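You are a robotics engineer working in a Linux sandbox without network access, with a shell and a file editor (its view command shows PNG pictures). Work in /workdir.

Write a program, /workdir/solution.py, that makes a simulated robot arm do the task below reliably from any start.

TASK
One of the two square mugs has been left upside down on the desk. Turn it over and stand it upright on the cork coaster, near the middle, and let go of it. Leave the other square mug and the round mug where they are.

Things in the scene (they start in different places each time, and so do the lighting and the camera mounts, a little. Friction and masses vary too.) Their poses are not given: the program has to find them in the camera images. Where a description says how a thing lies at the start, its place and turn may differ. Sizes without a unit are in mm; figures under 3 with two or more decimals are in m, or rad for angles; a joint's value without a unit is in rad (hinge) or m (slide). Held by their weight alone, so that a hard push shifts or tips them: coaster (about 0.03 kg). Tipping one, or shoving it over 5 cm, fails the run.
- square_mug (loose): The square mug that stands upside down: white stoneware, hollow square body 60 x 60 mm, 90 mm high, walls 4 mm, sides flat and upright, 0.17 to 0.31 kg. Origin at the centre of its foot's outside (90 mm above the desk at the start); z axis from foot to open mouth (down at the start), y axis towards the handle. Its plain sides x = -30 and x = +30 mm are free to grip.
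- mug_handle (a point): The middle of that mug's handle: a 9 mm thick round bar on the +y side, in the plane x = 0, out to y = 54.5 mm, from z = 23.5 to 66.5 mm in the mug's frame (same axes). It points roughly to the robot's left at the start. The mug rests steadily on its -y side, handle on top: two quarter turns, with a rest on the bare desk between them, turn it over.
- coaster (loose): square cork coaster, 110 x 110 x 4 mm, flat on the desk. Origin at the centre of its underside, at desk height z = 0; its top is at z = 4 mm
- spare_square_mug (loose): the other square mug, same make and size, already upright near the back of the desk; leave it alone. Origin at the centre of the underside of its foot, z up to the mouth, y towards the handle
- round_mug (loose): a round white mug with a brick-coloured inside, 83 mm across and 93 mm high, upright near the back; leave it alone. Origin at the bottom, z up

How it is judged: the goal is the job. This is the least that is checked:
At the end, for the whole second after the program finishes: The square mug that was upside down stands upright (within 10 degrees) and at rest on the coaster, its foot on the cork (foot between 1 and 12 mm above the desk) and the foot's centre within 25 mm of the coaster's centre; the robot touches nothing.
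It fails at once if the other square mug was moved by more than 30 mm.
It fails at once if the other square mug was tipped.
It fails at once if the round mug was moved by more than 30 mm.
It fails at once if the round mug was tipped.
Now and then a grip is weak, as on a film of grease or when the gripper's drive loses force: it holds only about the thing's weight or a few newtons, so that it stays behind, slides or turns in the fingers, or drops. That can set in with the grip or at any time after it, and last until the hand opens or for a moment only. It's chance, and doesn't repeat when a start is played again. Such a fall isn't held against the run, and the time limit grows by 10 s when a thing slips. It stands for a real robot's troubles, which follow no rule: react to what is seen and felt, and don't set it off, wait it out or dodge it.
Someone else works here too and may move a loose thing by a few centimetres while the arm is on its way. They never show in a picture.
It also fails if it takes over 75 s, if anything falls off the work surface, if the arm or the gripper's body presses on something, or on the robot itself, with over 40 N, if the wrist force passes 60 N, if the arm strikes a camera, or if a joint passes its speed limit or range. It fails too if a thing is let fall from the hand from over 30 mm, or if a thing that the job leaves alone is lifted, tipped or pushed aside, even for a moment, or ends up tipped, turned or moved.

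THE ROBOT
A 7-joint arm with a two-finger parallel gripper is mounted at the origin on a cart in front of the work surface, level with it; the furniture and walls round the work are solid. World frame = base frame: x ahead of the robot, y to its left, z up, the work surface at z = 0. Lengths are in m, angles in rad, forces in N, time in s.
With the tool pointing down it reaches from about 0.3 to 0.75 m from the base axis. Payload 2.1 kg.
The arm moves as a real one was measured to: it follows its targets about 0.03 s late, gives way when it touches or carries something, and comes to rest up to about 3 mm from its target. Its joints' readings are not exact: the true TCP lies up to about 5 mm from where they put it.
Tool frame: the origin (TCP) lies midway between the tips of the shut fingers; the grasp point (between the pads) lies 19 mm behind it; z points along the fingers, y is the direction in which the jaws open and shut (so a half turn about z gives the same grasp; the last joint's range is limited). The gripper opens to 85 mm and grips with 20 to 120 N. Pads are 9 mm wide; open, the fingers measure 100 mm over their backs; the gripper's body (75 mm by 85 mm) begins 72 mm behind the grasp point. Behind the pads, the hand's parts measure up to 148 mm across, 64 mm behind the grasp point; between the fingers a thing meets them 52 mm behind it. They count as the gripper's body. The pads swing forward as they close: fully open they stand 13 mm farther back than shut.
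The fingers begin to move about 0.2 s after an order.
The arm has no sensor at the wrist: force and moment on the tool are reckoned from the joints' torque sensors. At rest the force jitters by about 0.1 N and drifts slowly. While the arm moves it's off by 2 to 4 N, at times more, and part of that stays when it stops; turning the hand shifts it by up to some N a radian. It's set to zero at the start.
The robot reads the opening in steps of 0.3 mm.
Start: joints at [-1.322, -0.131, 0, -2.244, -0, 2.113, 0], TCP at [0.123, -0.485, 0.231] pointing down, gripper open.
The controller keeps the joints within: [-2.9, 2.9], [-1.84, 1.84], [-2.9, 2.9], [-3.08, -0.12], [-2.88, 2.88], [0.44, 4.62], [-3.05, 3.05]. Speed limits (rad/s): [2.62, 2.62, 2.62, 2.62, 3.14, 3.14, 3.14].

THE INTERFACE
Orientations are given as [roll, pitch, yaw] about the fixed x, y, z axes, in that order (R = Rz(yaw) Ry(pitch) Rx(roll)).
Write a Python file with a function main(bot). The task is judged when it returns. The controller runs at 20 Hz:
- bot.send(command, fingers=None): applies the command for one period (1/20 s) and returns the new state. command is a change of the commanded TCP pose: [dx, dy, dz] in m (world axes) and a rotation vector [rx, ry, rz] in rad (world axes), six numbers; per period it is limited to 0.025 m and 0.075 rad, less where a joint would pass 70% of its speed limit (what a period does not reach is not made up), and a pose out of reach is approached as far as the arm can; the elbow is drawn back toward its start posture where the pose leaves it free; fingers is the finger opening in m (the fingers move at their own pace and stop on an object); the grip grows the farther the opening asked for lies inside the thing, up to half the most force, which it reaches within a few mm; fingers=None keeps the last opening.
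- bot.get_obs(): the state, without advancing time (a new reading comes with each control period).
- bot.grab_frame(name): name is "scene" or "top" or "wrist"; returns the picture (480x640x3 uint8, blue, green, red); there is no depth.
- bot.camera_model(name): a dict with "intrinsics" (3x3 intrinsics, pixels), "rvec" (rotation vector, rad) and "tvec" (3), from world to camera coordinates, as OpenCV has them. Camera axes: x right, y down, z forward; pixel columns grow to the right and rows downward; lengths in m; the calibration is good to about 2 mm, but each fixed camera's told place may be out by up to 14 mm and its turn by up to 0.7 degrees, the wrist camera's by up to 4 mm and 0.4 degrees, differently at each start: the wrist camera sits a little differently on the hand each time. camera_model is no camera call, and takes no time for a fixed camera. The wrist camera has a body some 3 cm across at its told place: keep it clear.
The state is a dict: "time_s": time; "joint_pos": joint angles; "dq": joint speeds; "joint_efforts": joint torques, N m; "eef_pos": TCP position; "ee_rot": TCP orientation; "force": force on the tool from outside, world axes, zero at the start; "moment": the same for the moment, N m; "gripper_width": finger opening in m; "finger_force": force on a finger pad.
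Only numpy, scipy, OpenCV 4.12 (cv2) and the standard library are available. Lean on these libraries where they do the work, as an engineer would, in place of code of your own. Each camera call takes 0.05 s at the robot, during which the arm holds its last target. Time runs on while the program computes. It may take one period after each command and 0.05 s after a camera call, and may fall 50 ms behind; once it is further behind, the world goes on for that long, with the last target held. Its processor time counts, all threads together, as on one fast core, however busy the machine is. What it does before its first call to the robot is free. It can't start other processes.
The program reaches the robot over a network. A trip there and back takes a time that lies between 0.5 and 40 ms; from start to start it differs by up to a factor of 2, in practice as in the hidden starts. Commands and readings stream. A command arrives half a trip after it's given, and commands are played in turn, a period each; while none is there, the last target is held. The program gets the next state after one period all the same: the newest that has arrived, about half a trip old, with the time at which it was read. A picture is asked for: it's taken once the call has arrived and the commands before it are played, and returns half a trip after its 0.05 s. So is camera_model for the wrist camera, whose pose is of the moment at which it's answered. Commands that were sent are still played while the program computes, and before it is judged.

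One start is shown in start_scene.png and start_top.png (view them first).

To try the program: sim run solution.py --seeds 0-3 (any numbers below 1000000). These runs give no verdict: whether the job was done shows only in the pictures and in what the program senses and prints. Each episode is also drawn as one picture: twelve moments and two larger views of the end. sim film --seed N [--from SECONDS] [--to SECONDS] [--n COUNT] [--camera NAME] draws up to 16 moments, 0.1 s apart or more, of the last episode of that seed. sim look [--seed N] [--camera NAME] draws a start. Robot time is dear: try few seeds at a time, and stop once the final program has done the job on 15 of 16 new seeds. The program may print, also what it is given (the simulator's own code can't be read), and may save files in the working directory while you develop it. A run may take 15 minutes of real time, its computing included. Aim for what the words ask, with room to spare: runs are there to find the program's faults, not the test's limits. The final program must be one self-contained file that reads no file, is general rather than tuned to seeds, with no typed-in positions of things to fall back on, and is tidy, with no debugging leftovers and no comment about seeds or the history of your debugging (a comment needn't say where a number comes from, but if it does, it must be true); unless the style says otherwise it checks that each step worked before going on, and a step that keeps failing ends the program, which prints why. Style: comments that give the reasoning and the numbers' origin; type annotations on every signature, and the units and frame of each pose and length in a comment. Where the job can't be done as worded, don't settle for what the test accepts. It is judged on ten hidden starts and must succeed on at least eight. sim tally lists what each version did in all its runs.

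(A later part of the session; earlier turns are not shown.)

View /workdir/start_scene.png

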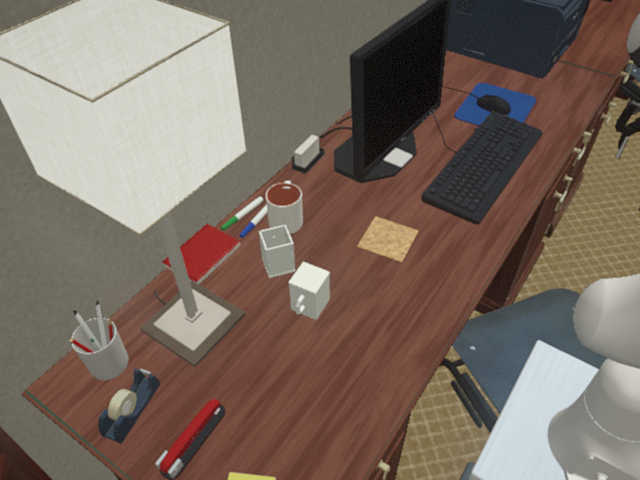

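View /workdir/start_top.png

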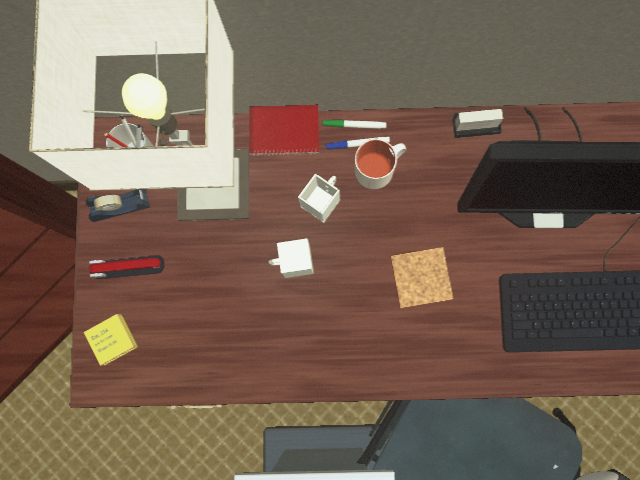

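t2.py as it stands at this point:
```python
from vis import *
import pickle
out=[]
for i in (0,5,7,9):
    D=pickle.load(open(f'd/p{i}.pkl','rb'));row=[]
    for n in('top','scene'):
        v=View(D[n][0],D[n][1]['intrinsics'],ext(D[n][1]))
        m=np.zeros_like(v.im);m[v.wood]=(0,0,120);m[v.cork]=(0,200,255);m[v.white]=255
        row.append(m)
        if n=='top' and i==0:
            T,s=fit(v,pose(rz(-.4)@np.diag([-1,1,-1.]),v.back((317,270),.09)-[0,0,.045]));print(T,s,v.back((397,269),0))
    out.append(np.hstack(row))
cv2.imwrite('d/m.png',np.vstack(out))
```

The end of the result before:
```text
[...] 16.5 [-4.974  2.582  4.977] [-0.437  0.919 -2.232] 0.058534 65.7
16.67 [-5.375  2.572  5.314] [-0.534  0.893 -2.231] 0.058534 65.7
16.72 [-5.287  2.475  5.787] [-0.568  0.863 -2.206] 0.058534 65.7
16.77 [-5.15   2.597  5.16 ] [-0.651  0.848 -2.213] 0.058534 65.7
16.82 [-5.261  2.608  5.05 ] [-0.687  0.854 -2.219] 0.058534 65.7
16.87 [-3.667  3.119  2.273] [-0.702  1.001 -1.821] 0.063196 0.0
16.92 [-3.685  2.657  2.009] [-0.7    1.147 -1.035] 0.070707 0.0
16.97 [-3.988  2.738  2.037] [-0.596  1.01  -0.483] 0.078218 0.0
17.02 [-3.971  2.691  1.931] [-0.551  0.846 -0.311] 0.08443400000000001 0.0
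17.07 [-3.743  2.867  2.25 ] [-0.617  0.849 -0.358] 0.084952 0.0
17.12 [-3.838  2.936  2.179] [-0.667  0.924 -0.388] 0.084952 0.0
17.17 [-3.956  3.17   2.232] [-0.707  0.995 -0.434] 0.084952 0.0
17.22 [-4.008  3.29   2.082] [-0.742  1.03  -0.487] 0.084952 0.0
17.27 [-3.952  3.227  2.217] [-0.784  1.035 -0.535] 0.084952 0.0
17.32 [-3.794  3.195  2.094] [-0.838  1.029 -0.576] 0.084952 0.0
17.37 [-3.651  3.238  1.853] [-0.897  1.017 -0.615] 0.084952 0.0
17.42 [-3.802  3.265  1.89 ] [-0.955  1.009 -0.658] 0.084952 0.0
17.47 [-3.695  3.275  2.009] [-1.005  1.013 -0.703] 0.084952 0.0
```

```bash
cd /workdir; cat > solution.py <<'E'
"""Turn the upside-down square mug over and stand it on the coaster.

The hand cannot reach round the mug at desk level, so the mug gets two quarter turns, with a
rest on its side between them. The program is a loop: see how the mug lies, plan the best
pick-and-place from there, carry it out under the eye of the wrist camera. The same loop
first shifts a hemmed-in mug into the open, recovers from a slip, and re-centres the mug.

Conventions: lengths in m, angles in rad, forces in N, times in s.
  pose       4x4 matrix, in the world frame unless a comment names another.
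  waypoint   TCP [x, y, z, roll, pitch, yaw] in the world frame; roll is near pi, and at
             roll = pi the jaws are level whatever the pitch and yaw.
  mug frame  axes as in the task (z to the mouth, y to the handle), but with the origin at
             the middle of the body, 45 mm from the foot.
"""
from __future__ import annotations

from dataclasses import dataclass
from itertools import product
from typing import Any, Callable, Optional

import cv2
import numpy as np
from scipy import ndimage
from scipy.optimize import least_squares
from scipy.spatial.transform import Rotation

Array = np.ndarray


class Failure(Exception):
    """The job cannot go on; the message says why."""


class Retry(Exception):
    """A step did not work, but the hand is empty and the step can be planned anew."""


# ---------------------------------------------------------------------------- geometry

def make_pose(rotation: Any = np.eye(3), position: Any = (0.0, 0.0, 0.0)) -> Array:
    """Pose(s) from rotation matrices and positions (m); leading axes broadcast."""
    rotation, position = np.asarray(rotation), np.asarray(position)
    pose = np.zeros(np.broadcast_shapes(rotation.shape[:-2], position.shape[:-1]) + (4, 4))
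    pose[..., :3, :3], pose[..., :3, 3], pose[..., 3, 3] = rotation, position, 1.0
    return pose


def turn(axis: str, angle: Any) -> Array:
    """Rotation matrices about one coordinate axis; the result has the shape of `angle`."""
    vectors = np.reshape(angle, (-1, 1)) * np.eye(3)["xyz".index(axis)]
    return Rotation.from_rotvec(vectors).as_matrix().reshape(np.shape(angle) + (3, 3))


def apply(pose: Array, points: Array) -> Array:
    """Points (n, 3; m) given in the frame of `pose`, expressed in its parent frame."""
    return points @ np.swapaxes(pose[..., :3, :3], -1, -2) + pose[..., None, :3, 3]


def difference(a: Array, b: Array) -> tuple[float, float]:
    """Distance (m) and angle (rad) between two poses in the same frame."""
    angle = Rotation.from_matrix(a[:3, :3].T @ b[:3, :3]).magnitude()
    return float(np.linalg.norm(a[:3, 3] - b[:3, 3])), float(angle)


def wrap(angle: Any) -> Any:
    """The same angle in [-pi, pi)."""
    return (angle + np.pi) % (2 * np.pi) - np.pi


def box_corners(x: Any, y: Any, z: Any) -> Array:
    """All points (m) with coordinates taken from the three lists."""
    return np.array(list(product(x, y, z)), dtype=float)


def box_distance(outside: Array) -> Array:
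    """Signed distance (m) to a box, given how far a point lies outside each pair of faces."""
    return np.linalg.norm(np.maximum(outside, 0), axis=-1) + np.minimum(outside.max(-1), 0)


# ---------------------------------------------------------------------------- the things

@dataclass(frozen=True)
class Shape:
    """A mug's geometry, in m, in its own frame (origin at the middle of the body)."""
    body: Array                         # corners of the convex body
    handle: Array                       # centre line of the handle; may be empty
    distance: Callable[[Array], Array]  # signed distance from points to the surface


def square_distance(points: Array) -> Array:
    """Signed distance (m) from points (mug frame) to the body or a box round the handle."""
    return np.minimum(box_distance(abs(points) - [0.03, 0.03, 0.045]),
                      box_distance(abs(points - [0, 0.042, 0]) - [0.0045, 0.0125, 0.026]))


def round_distance(points: Array) -> Array:
    """Signed distance (m) from points (round mug's frame) to its cylinder."""
    radial = np.linalg.norm(points[..., :2], axis=-1)
    return box_distance(np.stack([radial - 0.0415, abs(points[..., 2]) - 0.0465], -1))


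# Sizes are the task's; the rounding of the handle's corners is judged from pictures.
HANDLE_RADIUS = 0.0045
SQUARE = Shape(box_corners((-0.03, 0.03), (-0.03, 0.03), (-0.045, 0.045)),
               np.array([[0, 0.03, -0.0215], [0, 0.044, -0.0215], [0, 0.05, -0.014],
                         [0, 0.05, 0.014], [0, 0.044, 0.0215], [0, 0.03, 0.0215]]),
               square_distance)
ROUND = Shape(np.array([[0.0415 * np.cos(a), 0.0415 * np.sin(a), z]
                        for a in np.arange(16) * np.pi / 8 for z in (-0.0465, 0.0465)]),
              np.zeros((0, 3)), round_distance)
COASTER_SIDE, COASTER_TOP = 0.110, 0.004

# The ways the square mug can rest (world orientation, up to a turn about the vertical).
UPRIGHT, INVERTED, HANDLE_UP = np.eye(3), turn("y", np.pi), turn("x", np.pi / 2)
ON_SIDE = turn("y", np.pi / 2)
# This half turn swaps mouth and foot, and leaves the outline as it is.
END_FOR_END = make_pose(INVERTED)

# How wrong a position (m) from a fixed camera alone may be: 14 mm, and 0.7 degrees at 1.4 m.
FIXED_CAMERA_ERROR = 0.03


@dataclass
class Thing:
    pose: Array                    # middle of a mug's body, or of the coaster's top
    shape: Optional[Shape] = None  # None for the coaster
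    error: float = FIXED_CAMERA_ERROR  # m, how far off the position may be

    @property
    def position(self) -> Array:  # m, world
        return self.pose[:3, 3]


def lowest(pose: Array) -> Array:
    """World height (m) of the square mug's lowest point at the given pose(s)."""
    return apply(pose, np.vstack([SQUARE.body, SQUARE.handle]))[..., 2].min(-1)


def resting(rotation: Array, place: Array, floor: float = 0.0) -> Array:
    """Square mug pose(s) with its middle over `place` (world x, y) and touching `floor` (z)."""
    pose = make_pose(rotation, np.concatenate([place[..., :2], 0 * place[..., :1]], -1))
    pose[..., 2, 3] = floor - lowest(pose)
    return pose


def levelled(rotation: Array) -> Array:
    """The nearest world orientation in which the mug rests on a face (not on its handle)."""
    ups = np.array([[0, 0, 1], [0, 0, -1], [0, 1, 0], [1, 0, 0], [-1, 0, 0]]) @ rotation.T
    correction = Rotation.align_vectors([[0, 0, 1]], [ups[np.argmax(ups[:, 2])]])[0]
    return correction.as_matrix() @ rotation


# ---------------------------------------------------------------------------- vision

class View:
    """A picture, sorted by colour into materials, with the camera's pose."""

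    def __init__(self, image: Array, intrinsics: Array, camera: Array) -> None:
        self.intrinsics, self.camera = intrinsics, camera  # camera: its pose in the world
        self.from_world = np.linalg.inv(camera)
        blue, green, red = cv2.split(cv2.GaussianBlur(image, (5, 5), 0.8).astype(np.float32) + 4)
        self.brightness = green
        # Log colour ratios do not depend on shading, and taking them relative to the desk's
        # removes the tint of the light. In sample pictures the desk lies near (0.45, 0.2);
        # relative to it stoneware lies near (-0.43, -0.13), cork near (-0.2, 0.2) and the
        # round mug's inside near (0.27, 0.23). The limits run between these clusters.
        a, b = cv2.log(red / green), cv2.log(green / blue)
        few_a, few_b = a[::4, ::4], b[::4, ::4]
        desk = (abs(few_a - 0.45) < 0.15) & (abs(few_b - 0.2) < 0.18)
        a -= np.median(few_a[desk]) if desk.sum() > 500 else 0.45
        b -= np.median(few_b[desk]) if desk.sum() > 500 else 0.2
        lit = red > 45
        cork = lit & (b > 0.11) & (b < 0.4) & (a < -0.09) & ((a > -0.29) | (red > 235))
        self.cork = cv2.morphologyEx(np.uint8(cork), cv2.MORPH_OPEN, np.ones((3, 3))) > 0
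        self.wood = lit & ~cork & (a > -0.22) & (a < 0.13) & (abs(b) < 0.16)
        self.white = (green > 58) & (a <= -0.22) & (a > -0.7) & (b < 0.08) & (b > -0.42)
        self.brick = lit & (a > 0.13) & (a < 0.5) & (b > 0.1) & (b < 0.4)
        # A mug's outline is trusted only against desk or cork: anything else may hide it.
        self.ground = self.wood | self.cork
        inner = cv2.erode(np.uint8(self.white), cv2.getStructuringElement(cv2.MORPH_CROSS, (3, 3)))
        self.outline = (self.white & (inner == 0)
                        & (cv2.dilate(np.uint8(self.ground), np.ones((5, 5))) > 0))

    def hide(self, corners: Array) -> None:
        """Disregard the stoneware-like pixels that a convex thing (world corners, m) covers."""
        shown = self.silhouette(Shape(corners, np.zeros((0, 3)), square_distance), np.eye(4)) == 0
        self.white &= shown
        self.outline &= shown

    def project(self, points: Array) -> tuple[Array, Array]:
        """Pixels (column, row) and depths (m) of world points (m)."""
        local = points @ self.from_world[:3, :3].T + self.from_world[:3, 3]
        depth = np.maximum(local[..., 2:], 0.02)
        return local[..., :2] / depth * self.intrinsics[0, 0] + self.intrinsics[:2, 2], depth[..., 0]

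    def sample(self, picture: Array, points: Array) -> Array:
        """Values of `picture` where world points (m) appear; zero outside the frame."""
        pixels = np.rint(self.project(points)[0]).astype(int) + 1
        padded = np.pad(picture, 1)
        return padded[pixels[..., 1].clip(0, len(padded) - 1),
                      pixels[..., 0].clip(0, padded.shape[1] - 1)]

    def plane_map(self, plane: Array, pitch: float, count: int) -> Array:
        """Homography to pixels from a count x count raster (`pitch` m) centred on a pose's xy plane."""
        half = pitch * (count - 1) / 2
        raster = np.array([[pitch, 0, -half], [0, pitch, -half], [0, 0, 0], [0, 0, 1]])
        return self.intrinsics @ (self.from_world @ plane @ raster)[:3]

    def pixel_size(self, point: Array) -> float:
        """Width (m) of a pixel at a world point."""
        return float(self.project(point)[1]) / self.intrinsics[0, 0]

    def silhouette(self, shape: Shape, pose: Array) -> Array:
        """Mask of the pixels that the shape would cover."""
        mask = np.zeros(self.white.shape, np.uint8)
        body, handle = (np.int32(np.rint(self.project(apply(pose, points))[0] * 8))
                        for points in (shape.body, shape.handle))
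        cv2.fillConvexPoly(mask, cv2.convexHull(body), 1, shift=3)
        if len(handle):
            thickness = round(2 * HANDLE_RADIUS / self.pixel_size(pose[:3, 3]))
            cv2.polylines(mask, [handle], False, 1, max(thickness, 1), shift=3)
        return mask


@dataclass
class Match:
    """A pose, and the shares of its outline that the picture bears out or refutes."""
    pose: Array
    found: float    # share lying on a seen outline
    refuted: float  # share lying on bare desk or cork

    @property
    def score(self) -> float:
        return self.found - 2 * self.refuted

    @property
    def good(self) -> bool:
        # The hand and white things behind may take up over half of the outline.
        return self.found > 0.33 and self.refuted < 0.07


def judge(view: View, shape: Shape, pose: Array) -> Match:
    """Compare the outline that the shape would have at `pose` with the picture."""
    contours = cv2.findContours(view.silhouette(shape, pose), cv2.RETR_EXTERNAL,
                                cv2.CHAIN_APPROX_NONE)[0]
    if not contours:
        return Match(pose, 0.0, 0.0)
    columns, rows = np.vstack(contours)[:, 0].T
    reach = max(1, round(0.0015 / view.pixel_size(pose[:3, 3])))  # pixels in 1.5 mm
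    near = cv2.dilate(np.uint8(view.outline), np.ones((2 * reach + 1,) * 2))[rows, columns] > 0
    return Match(pose, float(near.mean()), float((view.ground[rows, columns] & ~near).mean()))


def outline_distance(view: View, shape: Shape, pose: Array, pixels: Array) -> Array:
    """Signed distance (m, at the shape's depth) from pixels to the shape's outline."""
    points, depth = view.project(apply(pose, np.vstack([shape.body, shape.handle])))
    body, handle = np.split(points, [len(shape.body)])
    size = depth.mean() / view.intrinsics[0, 0]
    hull = body[cv2.convexHull(np.float32(body), returnPoints=False)[:, 0]]
    sides = np.roll(hull, -1, 0) - hull
    normals = sides[:, ::-1] * [1, -1] / np.linalg.norm(sides, axis=1, keepdims=True)
    distance = (pixels @ normals.T - (hull * normals).sum(1)).max(1) * size
    if len(handle):
        bars, offsets = np.diff(handle, axis=0), pixels[:, None] - handle[:-1]
        along = np.clip((offsets * bars).sum(2) / ((bars ** 2).sum(1) + 1e-9), 0, 1)
        gap = np.linalg.norm(offsets - along[..., None] * bars, axis=2).min(1)
        distance = np.minimum(distance, gap * size - HANDLE_RADIUS)
    return distance


def fit(view: View, shape: Shape, start: Array, jaws: Optional[Array] = None) -> Match:
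    """Refine a pose until the shape's outline lies on the seen one.

    A resting mug can shift and turn about the vertical; its height is left a little free, to
    take up the camera's error. A held mug can shift and turn about `jaws` (world direction).
    """
    axis = np.array([0.0, 0.0, 1.0]) if jaws is None else jaws
    stiffness = np.array([0.02, 0.02, 0.3 if jaws is None else 0.02, 0.02])
    seen = cv2.findNonZero(np.uint8(view.outline))
    seen = np.zeros((0, 2)) if seen is None else seen[::2, 0].astype(float)

    def moved(x: Array) -> Array:  # x: world shift (m), and turn as an arc at 50 mm radius (m)
        return make_pose(cv2.Rodrigues(axis * x[3] / 0.05)[0] @ start[:3, :3], start[:3, 3] + x[:3])

    def residuals(x: Array, pixels: Array) -> Array:
        return np.concatenate([outline_distance(view, shape, moved(x), pixels), stiffness * x])

    x = np.zeros(4)
    for gate, scale in ((0.014, 0.003), (0.004, 0.0008)):  # m: coarse pass, then fine
        pixels = seen[abs(outline_distance(view, shape, moved(x), seen)) < gate]
        if len(pixels) < 20:
            break
        x = least_squares(residuals, x, args=(pixels[::len(pixels) // 150 + 1],), loss="cauchy",
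                          f_scale=scale, x_scale=0.005, ftol=1e-3, max_nfev=12).x
    return judge(view, shape, moved(x))


def search(view: View, shape: Shape, poses: Array, count: int) -> list[Match]:
    """Fit from the `count` distinct candidate poses that best cover white; best match first."""
    probes = np.vstack([0.9 * shape.body, shape.handle[1:-1]])
    vote = cv2.blur(np.float32(view.white) - np.float32(view.ground), (5, 5))
    votes = view.sample(vote, apply(poses, probes)).mean(-1)
    matches = []
    while len(matches) < count and votes.size and votes.max() > 0:
        best = poses[np.argmax(votes)]
        matches.append(fit(view, shape, best))
        alike = np.einsum("nij,ij->n", poses[:, :3, :3], best[:3, :3]) > 2.5  # within 41 degrees
        votes[alike & (np.linalg.norm(poses[:, :3, 3] - best[:3, 3], axis=1) < 0.035)] = -1
    return sorted(matches, key=lambda match: -match.score)


def poses_around(pose: Array, radius: float, yaws: Array) -> Array:
    """Copies of a pose, shifted on a 10 mm grid within `radius` (m) and turned by `yaws`."""
    steps = np.arange(-radius, radius + 1e-6, 0.01)
    shifts = box_corners(steps, steps, [0])
    shifts = shifts[np.linalg.norm(shifts, axis=1) < radius + 0.005]
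    return make_pose(turn("z", yaws)[:, None] @ pose[:3, :3], pose[:3, 3] + shifts).reshape(-1, 4, 4)


def end_contrast(view: View, pose: Array) -> tuple[float, int]:
    """Contrast in the square mug's visible end, and which end: +1 mouth, -1 foot, 0 neither.

    The foot is one flat, evenly lit face; the mouth shows rim, walls and floor in several shades.
    """
    eye = apply(np.linalg.inv(pose), view.camera[None, :3, 3])[0]  # mug frame, m
    end = int(np.sign(eye[2]))
    steps = np.linspace(-0.025, 0.025, 15)
    points = apply(pose, box_corners(steps, steps, [0.045 * end]))
    shown = view.sample(view.white, points)
    if abs(eye[2]) - 0.045 < 0.4 * np.linalg.norm(eye) or shown.mean() < 0.9:
        return 0.0, 0
    dark, bright = np.percentile(view.sample(view.brightness, points)[shown], [4, 96])
    return float(1 - dark / bright), end


def find_coaster(view: View, near: Array, radius: float, pitch: float) -> tuple[Array, float]:
    """The coaster's pose within about `radius` of `near` (world, m), and its leeway (m).

    Squares are scored by the cork minus the wood they cover, on a raster of `pitch` m. Where
    the coaster is partly hidden many squares score alike: the one closest to `near` is
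    returned, and the leeway says how far from it the others lie (infinite if none is seen).
    """
    side = round(COASTER_SIDE / pitch) | 1
    count = side + 2 * round(radius / pitch)
    vote = np.float32(view.cork) - np.float32(view.wood)
    planes = make_pose(turn("z", np.radians(np.arange(0, 90, 3))), [*near[:2], COASTER_TOP])
    inner = slice(side // 2, count - side // 2)
    scores = np.array([cv2.blur(cv2.warpPerspective(
        vote, view.plane_map(plane, pitch, count), (count, count),
        flags=cv2.INTER_LINEAR | cv2.WARP_INVERSE_MAP), (side, side))[inner, inner]
        for plane in planes])
    if scores.max() < 0.08:
        return planes[0], np.inf
    # A shift of 1.5 mm that shows on one whole side costs 0.014.
    which, rows, columns = np.nonzero(scores > scores.max() - 0.014)
    shifts = (np.stack([columns, rows], 1) - (count - side) / 2) * pitch
    poses = planes[which] @ make_pose(position=np.pad(shifts, ((0, 0), (0, 1))))
    best = poses[np.argmin(np.linalg.norm(shifts, axis=1))]
    return best, float(np.linalg.norm(poses[:, :3, 3] - best[:3, 3], axis=1).max())


def big_patches(mask: Array, width: int) -> Array:
    """The parts of a mask in which a square of `width` pixels fits."""
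    return cv2.morphologyEx(np.uint8(mask), cv2.MORPH_OPEN, np.ones((width, width))) > 0


# ---------------------------------------------------------------------------- the scene

# The space in which obstacles are mapped (world, m): the arm's reach, and room for the wrist.
CELL = 0.01
GRID_LOW, GRID_HIGH = np.array([0.33, -0.65, 0.005]), np.array([0.9, 0.6, 0.75])
GRID = np.stack(np.meshgrid(*map(np.arange, GRID_LOW, GRID_HIGH, [CELL] * 3), indexing="ij"),
                -1).astype(np.float32)
CLUTTER_HEIGHT = 0.06   # m, allowed for keyboard, stapler, lamp foot and the like
FURNITURE_MARGIN = 0.015  # m, kept at the very least; plans pay for anything under 30 mm more


class Scene:
    """Where the mugs and the coaster are, and what else is in the way."""

    def __init__(self, top: View, side: View) -> None:
        middle = np.array([0.57, 0.0, 0.0])  # world, m: middle of the reach in front of the robot
        coaster, leeway = find_coaster(top, middle, 0.36, 0.004)
        if leeway > 0.02:
            raise Failure("the top camera shows no coaster")
        self.coaster = Thing(find_coaster(top, coaster[:3, 3], 0.02, 0.002)[0])
        self.round = Thing(self._find_round(top), ROUND)
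        mugs = self._find_squares(top, middle)
        # The upside-down mug is the one with a plain top. One view may be flatly lit: use both.
        mugs.sort(key=lambda pose: end_contrast(top, pose)[0] + end_contrast(
            side, search(side, SQUARE, poses_around(pose, 0.05, np.zeros(1)), 1)[0].pose)[0])
        self.mug, self.spare = Thing(mugs[0] @ END_FOR_END, SQUARE), Thing(mugs[1], SQUARE)
        self.field = self._map_furniture(top, side)

    @staticmethod
    def _find_round(top: View) -> Array:
        """Pose of the round mug, found by its brick-coloured inside."""
        places = GRID[:, :, 0].reshape(-1, 3) * [1, 1, 0] + [0, 0, 0.0465]
        brick = top.sample(cv2.blur(np.float32(top.brick), (25, 25)), places)
        guess = make_pose(position=places[np.argmax(brick)])
        matches = search(top, ROUND, poses_around(guess, 0.03, np.zeros(1)), 2)
        if brick.max() < 0.3 or not matches:
            raise Failure("the top camera shows no round mug")
        return matches[0].pose

    def _find_squares(self, top: View, middle: Array) -> list[Array]:
        """Poses of the two square mugs, both taken as upright."""
        # A mug is a white patch too wide for a pen (45 mm), too narrow for the lamp (90 mm).
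        per_metre = 1 / top.pixel_size(middle)
        patches = big_patches(top.white & ~big_patches(top.white, round(0.09 * per_metre)),
                              round(0.04 * per_metre))
        places = GRID[:, :, 0].reshape(-1, 3) * [1, 1, 0] + [0, 0, 0.045]
        depth = top.sample(cv2.distanceTransform(np.uint8(patches), cv2.DIST_L2, 5), places)
        depth[np.linalg.norm(places, axis=1) > 0.9] = 0
        depth[np.linalg.norm(places - self.round.position, axis=1) < 0.06] = 0
        matches: list[Match] = []
        for _ in range(6):
            if not depth.any():
                break
            place = places[np.argmax(depth)]
            depth[np.linalg.norm(places - place, axis=1) < 0.055] = 0
            starts = poses_around(make_pose(position=place), 0.02, np.radians(np.arange(0, 360, 10)))
            matches += search(top, SQUARE, starts, 3)[:1]
        matches = sorted((match for match in matches if match.good), key=lambda m: -m.score)
        others = [m for m in matches[1:] if difference(m.pose, matches[0].pose)[0] > 0.055]
        if not others:
            raise Failure("the top camera does not show two square mugs")
        return [matches[0].pose, others[0].pose]

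    def _map_furniture(self, top: View, side: View) -> Array:
        """Distance (m) from each cell of GRID to the lamp, the monitor and the clutter."""
        def in_both(masks: list[Array]) -> Array:
            cells = top.sample(big_patches(masks[0], 15), GRID)
            cells[cells] = side.sample(big_patches(masks[1], 45), GRID[cells])
            return cells

        # Tall things: cells that look bright (lampshade) or black (monitor) to both cameras.
        known = sum(top.silhouette(mug.shape, mug.pose) for mug in (self.mug, self.spare, self.round))
        unknown = cv2.dilate(known, np.ones((9, 9))) == 0
        bright = [view.white & (view.brightness > 160) for view in (top, side)]
        shade = in_both([bright[0] & unknown, bright[1]])
        taken = shade | in_both([(view.brightness < 75) & ~view.ground for view in (top, side)])
        if shade.any():  # the thin pole stands under the middle of the shade
            cells = GRID[shade]
            pole = (cells.min(0) + cells.max(0)) / 2
            taken |= (np.linalg.norm(GRID[..., :2] - pole[:2], axis=-1) < 0.03) & (GRID[..., 2] < pole[2])
        # Low things: whatever else covers the desk, as seen from above.
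        layers = round(CLUTTER_HEIGHT / CELL)
        taken[:, :, :layers] |= top.sample(big_patches(~top.ground & unknown, 5), GRID[:, :, :layers])
        return ndimage.distance_transform_edt(~taken) * CELL - CELL / 2

    def clearance(self, points: Array, with_mug: bool = False) -> Array:
        """Free distance (m) round world points, less what the obstacles' places may be off."""
        inside = points.clip(GRID_LOW, GRID[-1, -1, -1])
        cells = np.moveaxis((inside - GRID_LOW) / CELL, -1, 0)
        mapped = ndimage.map_coordinates(self.field, cells, order=1, mode="nearest")
        free = np.hypot(mapped.clip(0), np.linalg.norm(points - inside, axis=-1)) - FURNITURE_MARGIN
        for thing in [self.spare, self.round] + [self.mug] * with_mug:
            local = (points - thing.position) @ thing.pose[:3, :3]
            free = np.minimum(free, thing.shape.distance(local) - thing.error)
        return free

    def update(self, view: View) -> bool:
        """Track everything in a wrist picture; say whether the mug was found in it."""
        found = self._track(view, self.mug)
        self._track(view, self.spare)
        self._track(view, self.round)
        self.track_coaster(view)
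        return found

    @staticmethod
    def _error(view: View, position: Array) -> float:
        """Likely error (m) of a wrist measurement, which grows with range and slant."""
        sight = view.camera[:3, 3] - position
        distance = np.linalg.norm(sight)
        return float((0.002 + 0.007 * distance) * distance / max(sight[2], 0.02))

    def _apart(self, poses: Array, thing: Thing) -> Array:
        """Those poses at which `thing` would not stand inside another mug."""
        for other in (self.mug, self.spare, self.round):
            if other is not thing:
                poses = poses[np.linalg.norm(poses[:, :2, 3] - other.position[:2], axis=1) > 0.058]
        return poses

    def _track(self, view: View, thing: Thing) -> bool:
        """Follow a mug that may have been pushed by a few cm; say whether it was seen."""
        if view.sample(np.ones_like(view.white), apply(thing.pose, thing.shape.body)).mean() < 0.6:
            return False
        match = fit(view, thing.shape, thing.pose)
        if not match.good and (match.refuted > 0.07 or thing is self.mug):
            yaws = np.radians(np.arange(-36, 37, 12) if thing.shape is SQUARE else [0])
            starts = self._apart(poses_around(thing.pose, 0.07, yaws), thing)
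            match = (search(view, thing.shape, starts, 3) or [match])[0]
        if not match.good or not len(self._apart(match.pose[None], thing)):
            return False
        # The mug to be gripped always takes the newest view: that one shares the hand's errors.
        error = self._error(view, match.pose[:3, 3])
        if (thing is self.mug or error < 1.3 * thing.error
                or difference(match.pose, thing.pose)[0] > 1.5 * (error + thing.error)):
            thing.pose, thing.error = match.pose, error
        return True

    def track_coaster(self, view: View) -> bool:
        """Follow the coaster in a wrist picture; say whether it showed well enough to fix it."""
        coaster, error = self.coaster, self._error(view, self.coaster.position)
        if error > 0.012:
            return False
        pose, leeway = find_coaster(view, coaster.position, 0.07, 0.002)
        shift = np.linalg.norm(pose[:3, 3] - coaster.position)
        if np.isfinite(leeway) and (error + leeway / 2 < 1.3 * coaster.error
                                    or shift > error + min(coaster.error, 0.006)):
            coaster.pose, coaster.error = pose, min(error + leeway / 2, FIXED_CAMERA_ERROR)
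        return leeway < 0.012

    def recover(self, view: View) -> bool:
        """Find the mug near its last place, however it lies now; say whether that worked."""
        yaws = np.radians(np.arange(0, 360, 12))
        matches = []
        for rotation in (UPRIGHT, HANDLE_UP, ON_SIDE):
            starts = poses_around(resting(rotation, self.mug.position), 0.13, yaws)
            matches += search(view, SQUARE, self._apart(starts, self.mug), 4)
        best = max(matches, key=lambda match: match.score, default=None)
        if best is None or not best.good or best.found < 0.55:
            return False
        # The outline does not tell mouth from foot: take the smaller turn from the last pose.
        pose = min(best.pose, best.pose @ END_FOR_END, key=lambda p: difference(p, self.mug.pose)[1])
        self.mug.pose, self.mug.error = pose, self._error(view, pose[:3, 3])
        return True


# ---------------------------------------------------------------------------- the arm's model

# Franka arm, modified Denavit-Hartenberg rows (a in m, d in m, alpha); it reproduces the
# reported TCP with the TCP 298.4 mm along the last axis.
LINKS = [(0, 0.333, 0), (0, 0, -np.pi / 2), (0, 0.316, np.pi / 2), (0.0825, 0, np.pi / 2),
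         (-0.0825, 0.384, -np.pi / 2), (0, 0, np.pi / 2), (0.088, 0, np.pi / 2)]
LINK_POSES = [make_pose(turn("x", alpha), [a, 0, 0]) @ make_pose(position=[0, 0, d])
              for a, d, alpha in LINKS]
WRIST_TO_TCP = 0.2984
JOINT_LOW = np.array([-2.9, -1.84, -2.9, -3.08, -2.88, 0.44, -3.05])
JOINT_HIGH = np.array([2.9, 1.84, 2.9, -0.12, 2.88, 4.62, 3.05])
JOINT_SPEED = np.array([2.62, 2.62, 2.62, 2.62, 3.14, 3.14, 3.14])
POSTURE = np.array([-1.322, -0.131, 0, -2.244, 0, 2.113, 0])
# Share of the way to POSTURE that the controller takes per period, as estimated from logged motion.
POSTURE_GAIN = 0.033 * np.array([0, 1, 1, 1, 1, 1, 0])
PERIOD = 0.05

# Spheres (x, y, z, radius; m) round the open hand in the tool frame, after the task's figures:
# pads, finger links, body, wrist camera and flange.
HAND_SPHERES = np.array(
    [[0, sign * y, z, radius] for sign in (-1, 1) for y, z, radius in
     [(0.046, -0.013, 0.007), (0.046, -0.026, 0.007), (0.046, -0.042, 0.010),
      (0.050, -0.061, 0.015), (0.055, -0.081, 0.020), (0.042, -0.102, 0.024)]]
    + [[0, 0, -0.095, 0.024], [0, 0, -0.125, 0.048], [0, 0, -0.165, 0.048],
       [-0.066, -0.021, -0.172, 0.03], [0, 0, -0.215, 0.07], [0, 0, -WRIST_TO_TCP, 0.06]])
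# Generous spheres round forearm and wrist, by link index, in the links' frames (m).
ARM_SPHERES = {4: np.array([[0, 0, -0.3, 0.075], [0, 0.01, -0.2, 0.075], [0, 0.06, -0.1, 0.065],
                            [0, 0.07, 0, 0.07]]),
               5: np.array([[0, 0, 0, 0.065], [0.088, 0.03, 0, 0.065]])}
# Spheres round the square mug, in its frame (m).
MUG_SPHERES = np.vstack([
    np.pad(box_corners((-0.016, 0.016), (-0.016, 0.016), (-0.031, 0, 0.031)), ((0, 0), (0, 1)),
           constant_values=0.02), [[0, 0.045, -0.015, 0.014], [0, 0.045, 0.015, 0.014]]])


def link_frames(joints: Array) -> Array:
    """World poses (n, 7, 4, 4) of the links for joint angles (n, 7)."""
    frames = np.array(LINK_POSES) @ make_pose(turn("z", joints))
    for link in range(1, 7):
        frames[:, link] = frames[:, link - 1] @ frames[:, link]
    return frames


def predict_joints(start: Array, poses: Array) -> Array:
    """Joint angles (n, k, 7) that the controller will use along paths of TCP poses (n, k, 4, 4).

    A path that it cannot follow gets NaN.
    """
    joints = np.broadcast_to(start, (len(poses), 7))
    result = []
    for goal in np.swapaxes(poses, 0, 1):
        for periods in (4, 0):  # a waypoint takes about four periods; the second pass refines
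            frames = link_frames(joints)
            axes, last = frames[..., :3, 2], frames[:, 6]
            tcp = last[:, :3, 3] + WRIST_TO_TCP * last[:, :3, 2]
            jacobian_t = np.concatenate([np.cross(axes, tcp[:, None] - frames[..., :3, 3]), axes], -1)
            error = np.hstack([goal[:, :3, 3] - tcp,
                               np.cross(last[:, :3, :3], goal[:, :3, :3], axis=1).sum(2) / 2])
            pull = periods * POSTURE_GAIN * (POSTURE - joints)
            jacobian = np.swapaxes(jacobian_t, 1, 2)
            task = np.linalg.solve(jacobian @ jacobian_t + 1e-4 * np.eye(6),
                                   error[..., None] - jacobian @ pull[..., None])
            joints = joints + pull + (jacobian_t @ task)[..., 0]
        result.append(np.where(np.linalg.norm(error, axis=1, keepdims=True) < 0.04, joints, np.nan))
    return np.stack(result, 1)


def to_poses(waypoints: Array) -> Array:
    """TCP poses of waypoints (..., 6)."""
    rotations = Rotation.from_euler("xyz", waypoints[..., 3:].reshape(-1, 3)).as_matrix()
    return make_pose(rotations.reshape(waypoints.shape[:-1] + (3, 3)), waypoints[..., :3])


def to_waypoints(poses: Array, near_yaw: Any = None) -> Array:
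    """Waypoints of TCP poses, with the yaw within half a turn of `near_yaw`.

    By default that is the wrist's bearing, where the last joint is near the middle of its
    range, so that a path between two such waypoints does not wind that joint up.
    """
    angles = Rotation.from_matrix(poses[..., :3, :3].reshape(-1, 3, 3)).as_euler("xyz")
    roll, pitch, yaw = np.moveaxis(angles.reshape(poses.shape[:-2] + (3,)), -1, 0)
    if near_yaw is None:
        near_yaw = wrist_bearing(poses)
    return np.concatenate([poses[..., :3, 3], np.stack(
        [roll % (2 * np.pi), pitch, near_yaw + wrap(yaw - near_yaw)], -1)], -1)


def wrist_bearing(poses: Array) -> Array:
    """Direction of the wrist from the base axis, for TCP poses."""
    wrist = poses[..., :3, 3] - WRIST_TO_TCP * poses[..., :3, 2]
    return np.arctan2(wrist[..., 1], wrist[..., 0])


def tilt(poses: Array) -> Array:
    """Angle of the tool from pointing straight down."""
    return np.arccos(np.clip(-poses[..., 2, 2], -1, 1))


def backed_off(poses: Array, distance: float) -> Array:
    """TCP poses drawn back along the fingers by `distance` (m)."""
    return poses @ make_pose(position=[0, 0, -distance])


def line(start: Array, goal: Array, count: int = 6) -> Array:
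    """`count` waypoints (..., count, 6) evenly from one waypoint to another."""
    return np.linspace(*np.broadcast_arrays(start, goal), count, axis=-2)


def arc(start: Array, goal: Array, rise: Any) -> Array:
    """Like `line`, but bowed upwards by `rise` (m) in the middle."""
    path = line(start, goal, 18)
    path[..., 2] += np.multiply.outer(rise, np.sin(np.linspace(0, np.pi, 18)))
    return path


# ---------------------------------------------------------------------------- planning

STANDOFF = 0.10      # m along the fingers, from a grasp to where the hand is clear of the mug
CARRY_GAP = 0.02     # m under the carried mug: low, so that a drop neither bounces nor rolls far
MAX_TILT = np.radians(62)  # any flatter, and the hand's body or camera nears the desk
PAD_TIP = 0.006      # m behind the TCP when the jaws hold the mug (13 mm when fully open)
# Speeds as (m/s, rad/s).
FREE_SPEED, NEAR_SPEED, CARRY_SPEED, TOUCH_SPEED = (0.4, 1.25), (0.14, 0.7), (0.15, 0.95), (0.022, 0.2)
STEP_COST = 13.0     # s, about what one more pick-and-place takes; all costs are in seconds


def list_grasps() -> tuple[Array, Array]:
    """TCP poses in the mug's frame, and the extra cost (s) of the less secure ones."""
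    grasps = []  # direction from mug to hand, jaw axis, TCP position, cost
    for angle in np.radians(np.arange(0, 360, 15)):
        # Across the plain sides, aimed at the middle. A thing meets the hand 71 mm behind the
        # TCP: the deep grasp leaves 11 mm there; the shallow one keeps the links off a neighbour.
        out = np.array([0, np.cos(angle), np.sin(angle)])
        extent = max((SQUARE.body @ out).max(), (SQUARE.handle @ out).max() + HANDLE_RADIUS)
        grasps.append((out, [1, 0, 0], out * (extent - 0.06), 0.0))
        grasps.append((out, [1, 0, 0], out * ((SQUARE.body @ out).max() - 0.04), 3.0)
                      if extent - (SQUARE.body @ out).max() < 0.015 else grasps[-1][:3] + (np.inf,))
    for x, z, angle in product((-1, 1), (-1, 1), np.radians([0, 30, 45])):
        # Across the other two sides, at a corner beside the handle: for a mug that lies on a
        # plain side, or whose plain sides are out of reach.
        out = np.array([x * np.sin(angle), 0, z * np.cos(angle)])
        grasps.append((out, [0, 1, 0], [0.016 * x, 0, 0.022 * z] - PAD_TIP * out, 10.0))
    poses, costs = [], []
    for (out, jaws, tcp, cost), sign in product(grasps, (-1, 1)):
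        if np.isfinite(cost):
            y_axis = sign * np.array(jaws, dtype=float)
            poses.append(make_pose(np.column_stack([np.cross(y_axis, -out), y_axis, -out]), tcp))
            costs.append(cost)
    return np.array(poses), np.array(costs)


GRASPS, GRASP_COSTS = list_grasps()


def carry_path(start: Array, held: Array, goal: Array, near_yaw: Any = None) -> Array:
    """Waypoints that lift the mug and take it to just above `goal`, its pose at rest.

    `start` is the hand's waypoint and `held` the mug's pose in the tool frame. Angles are
    interpolated, so the jaws stay level; the height follows the mug's lowest corner.
    """
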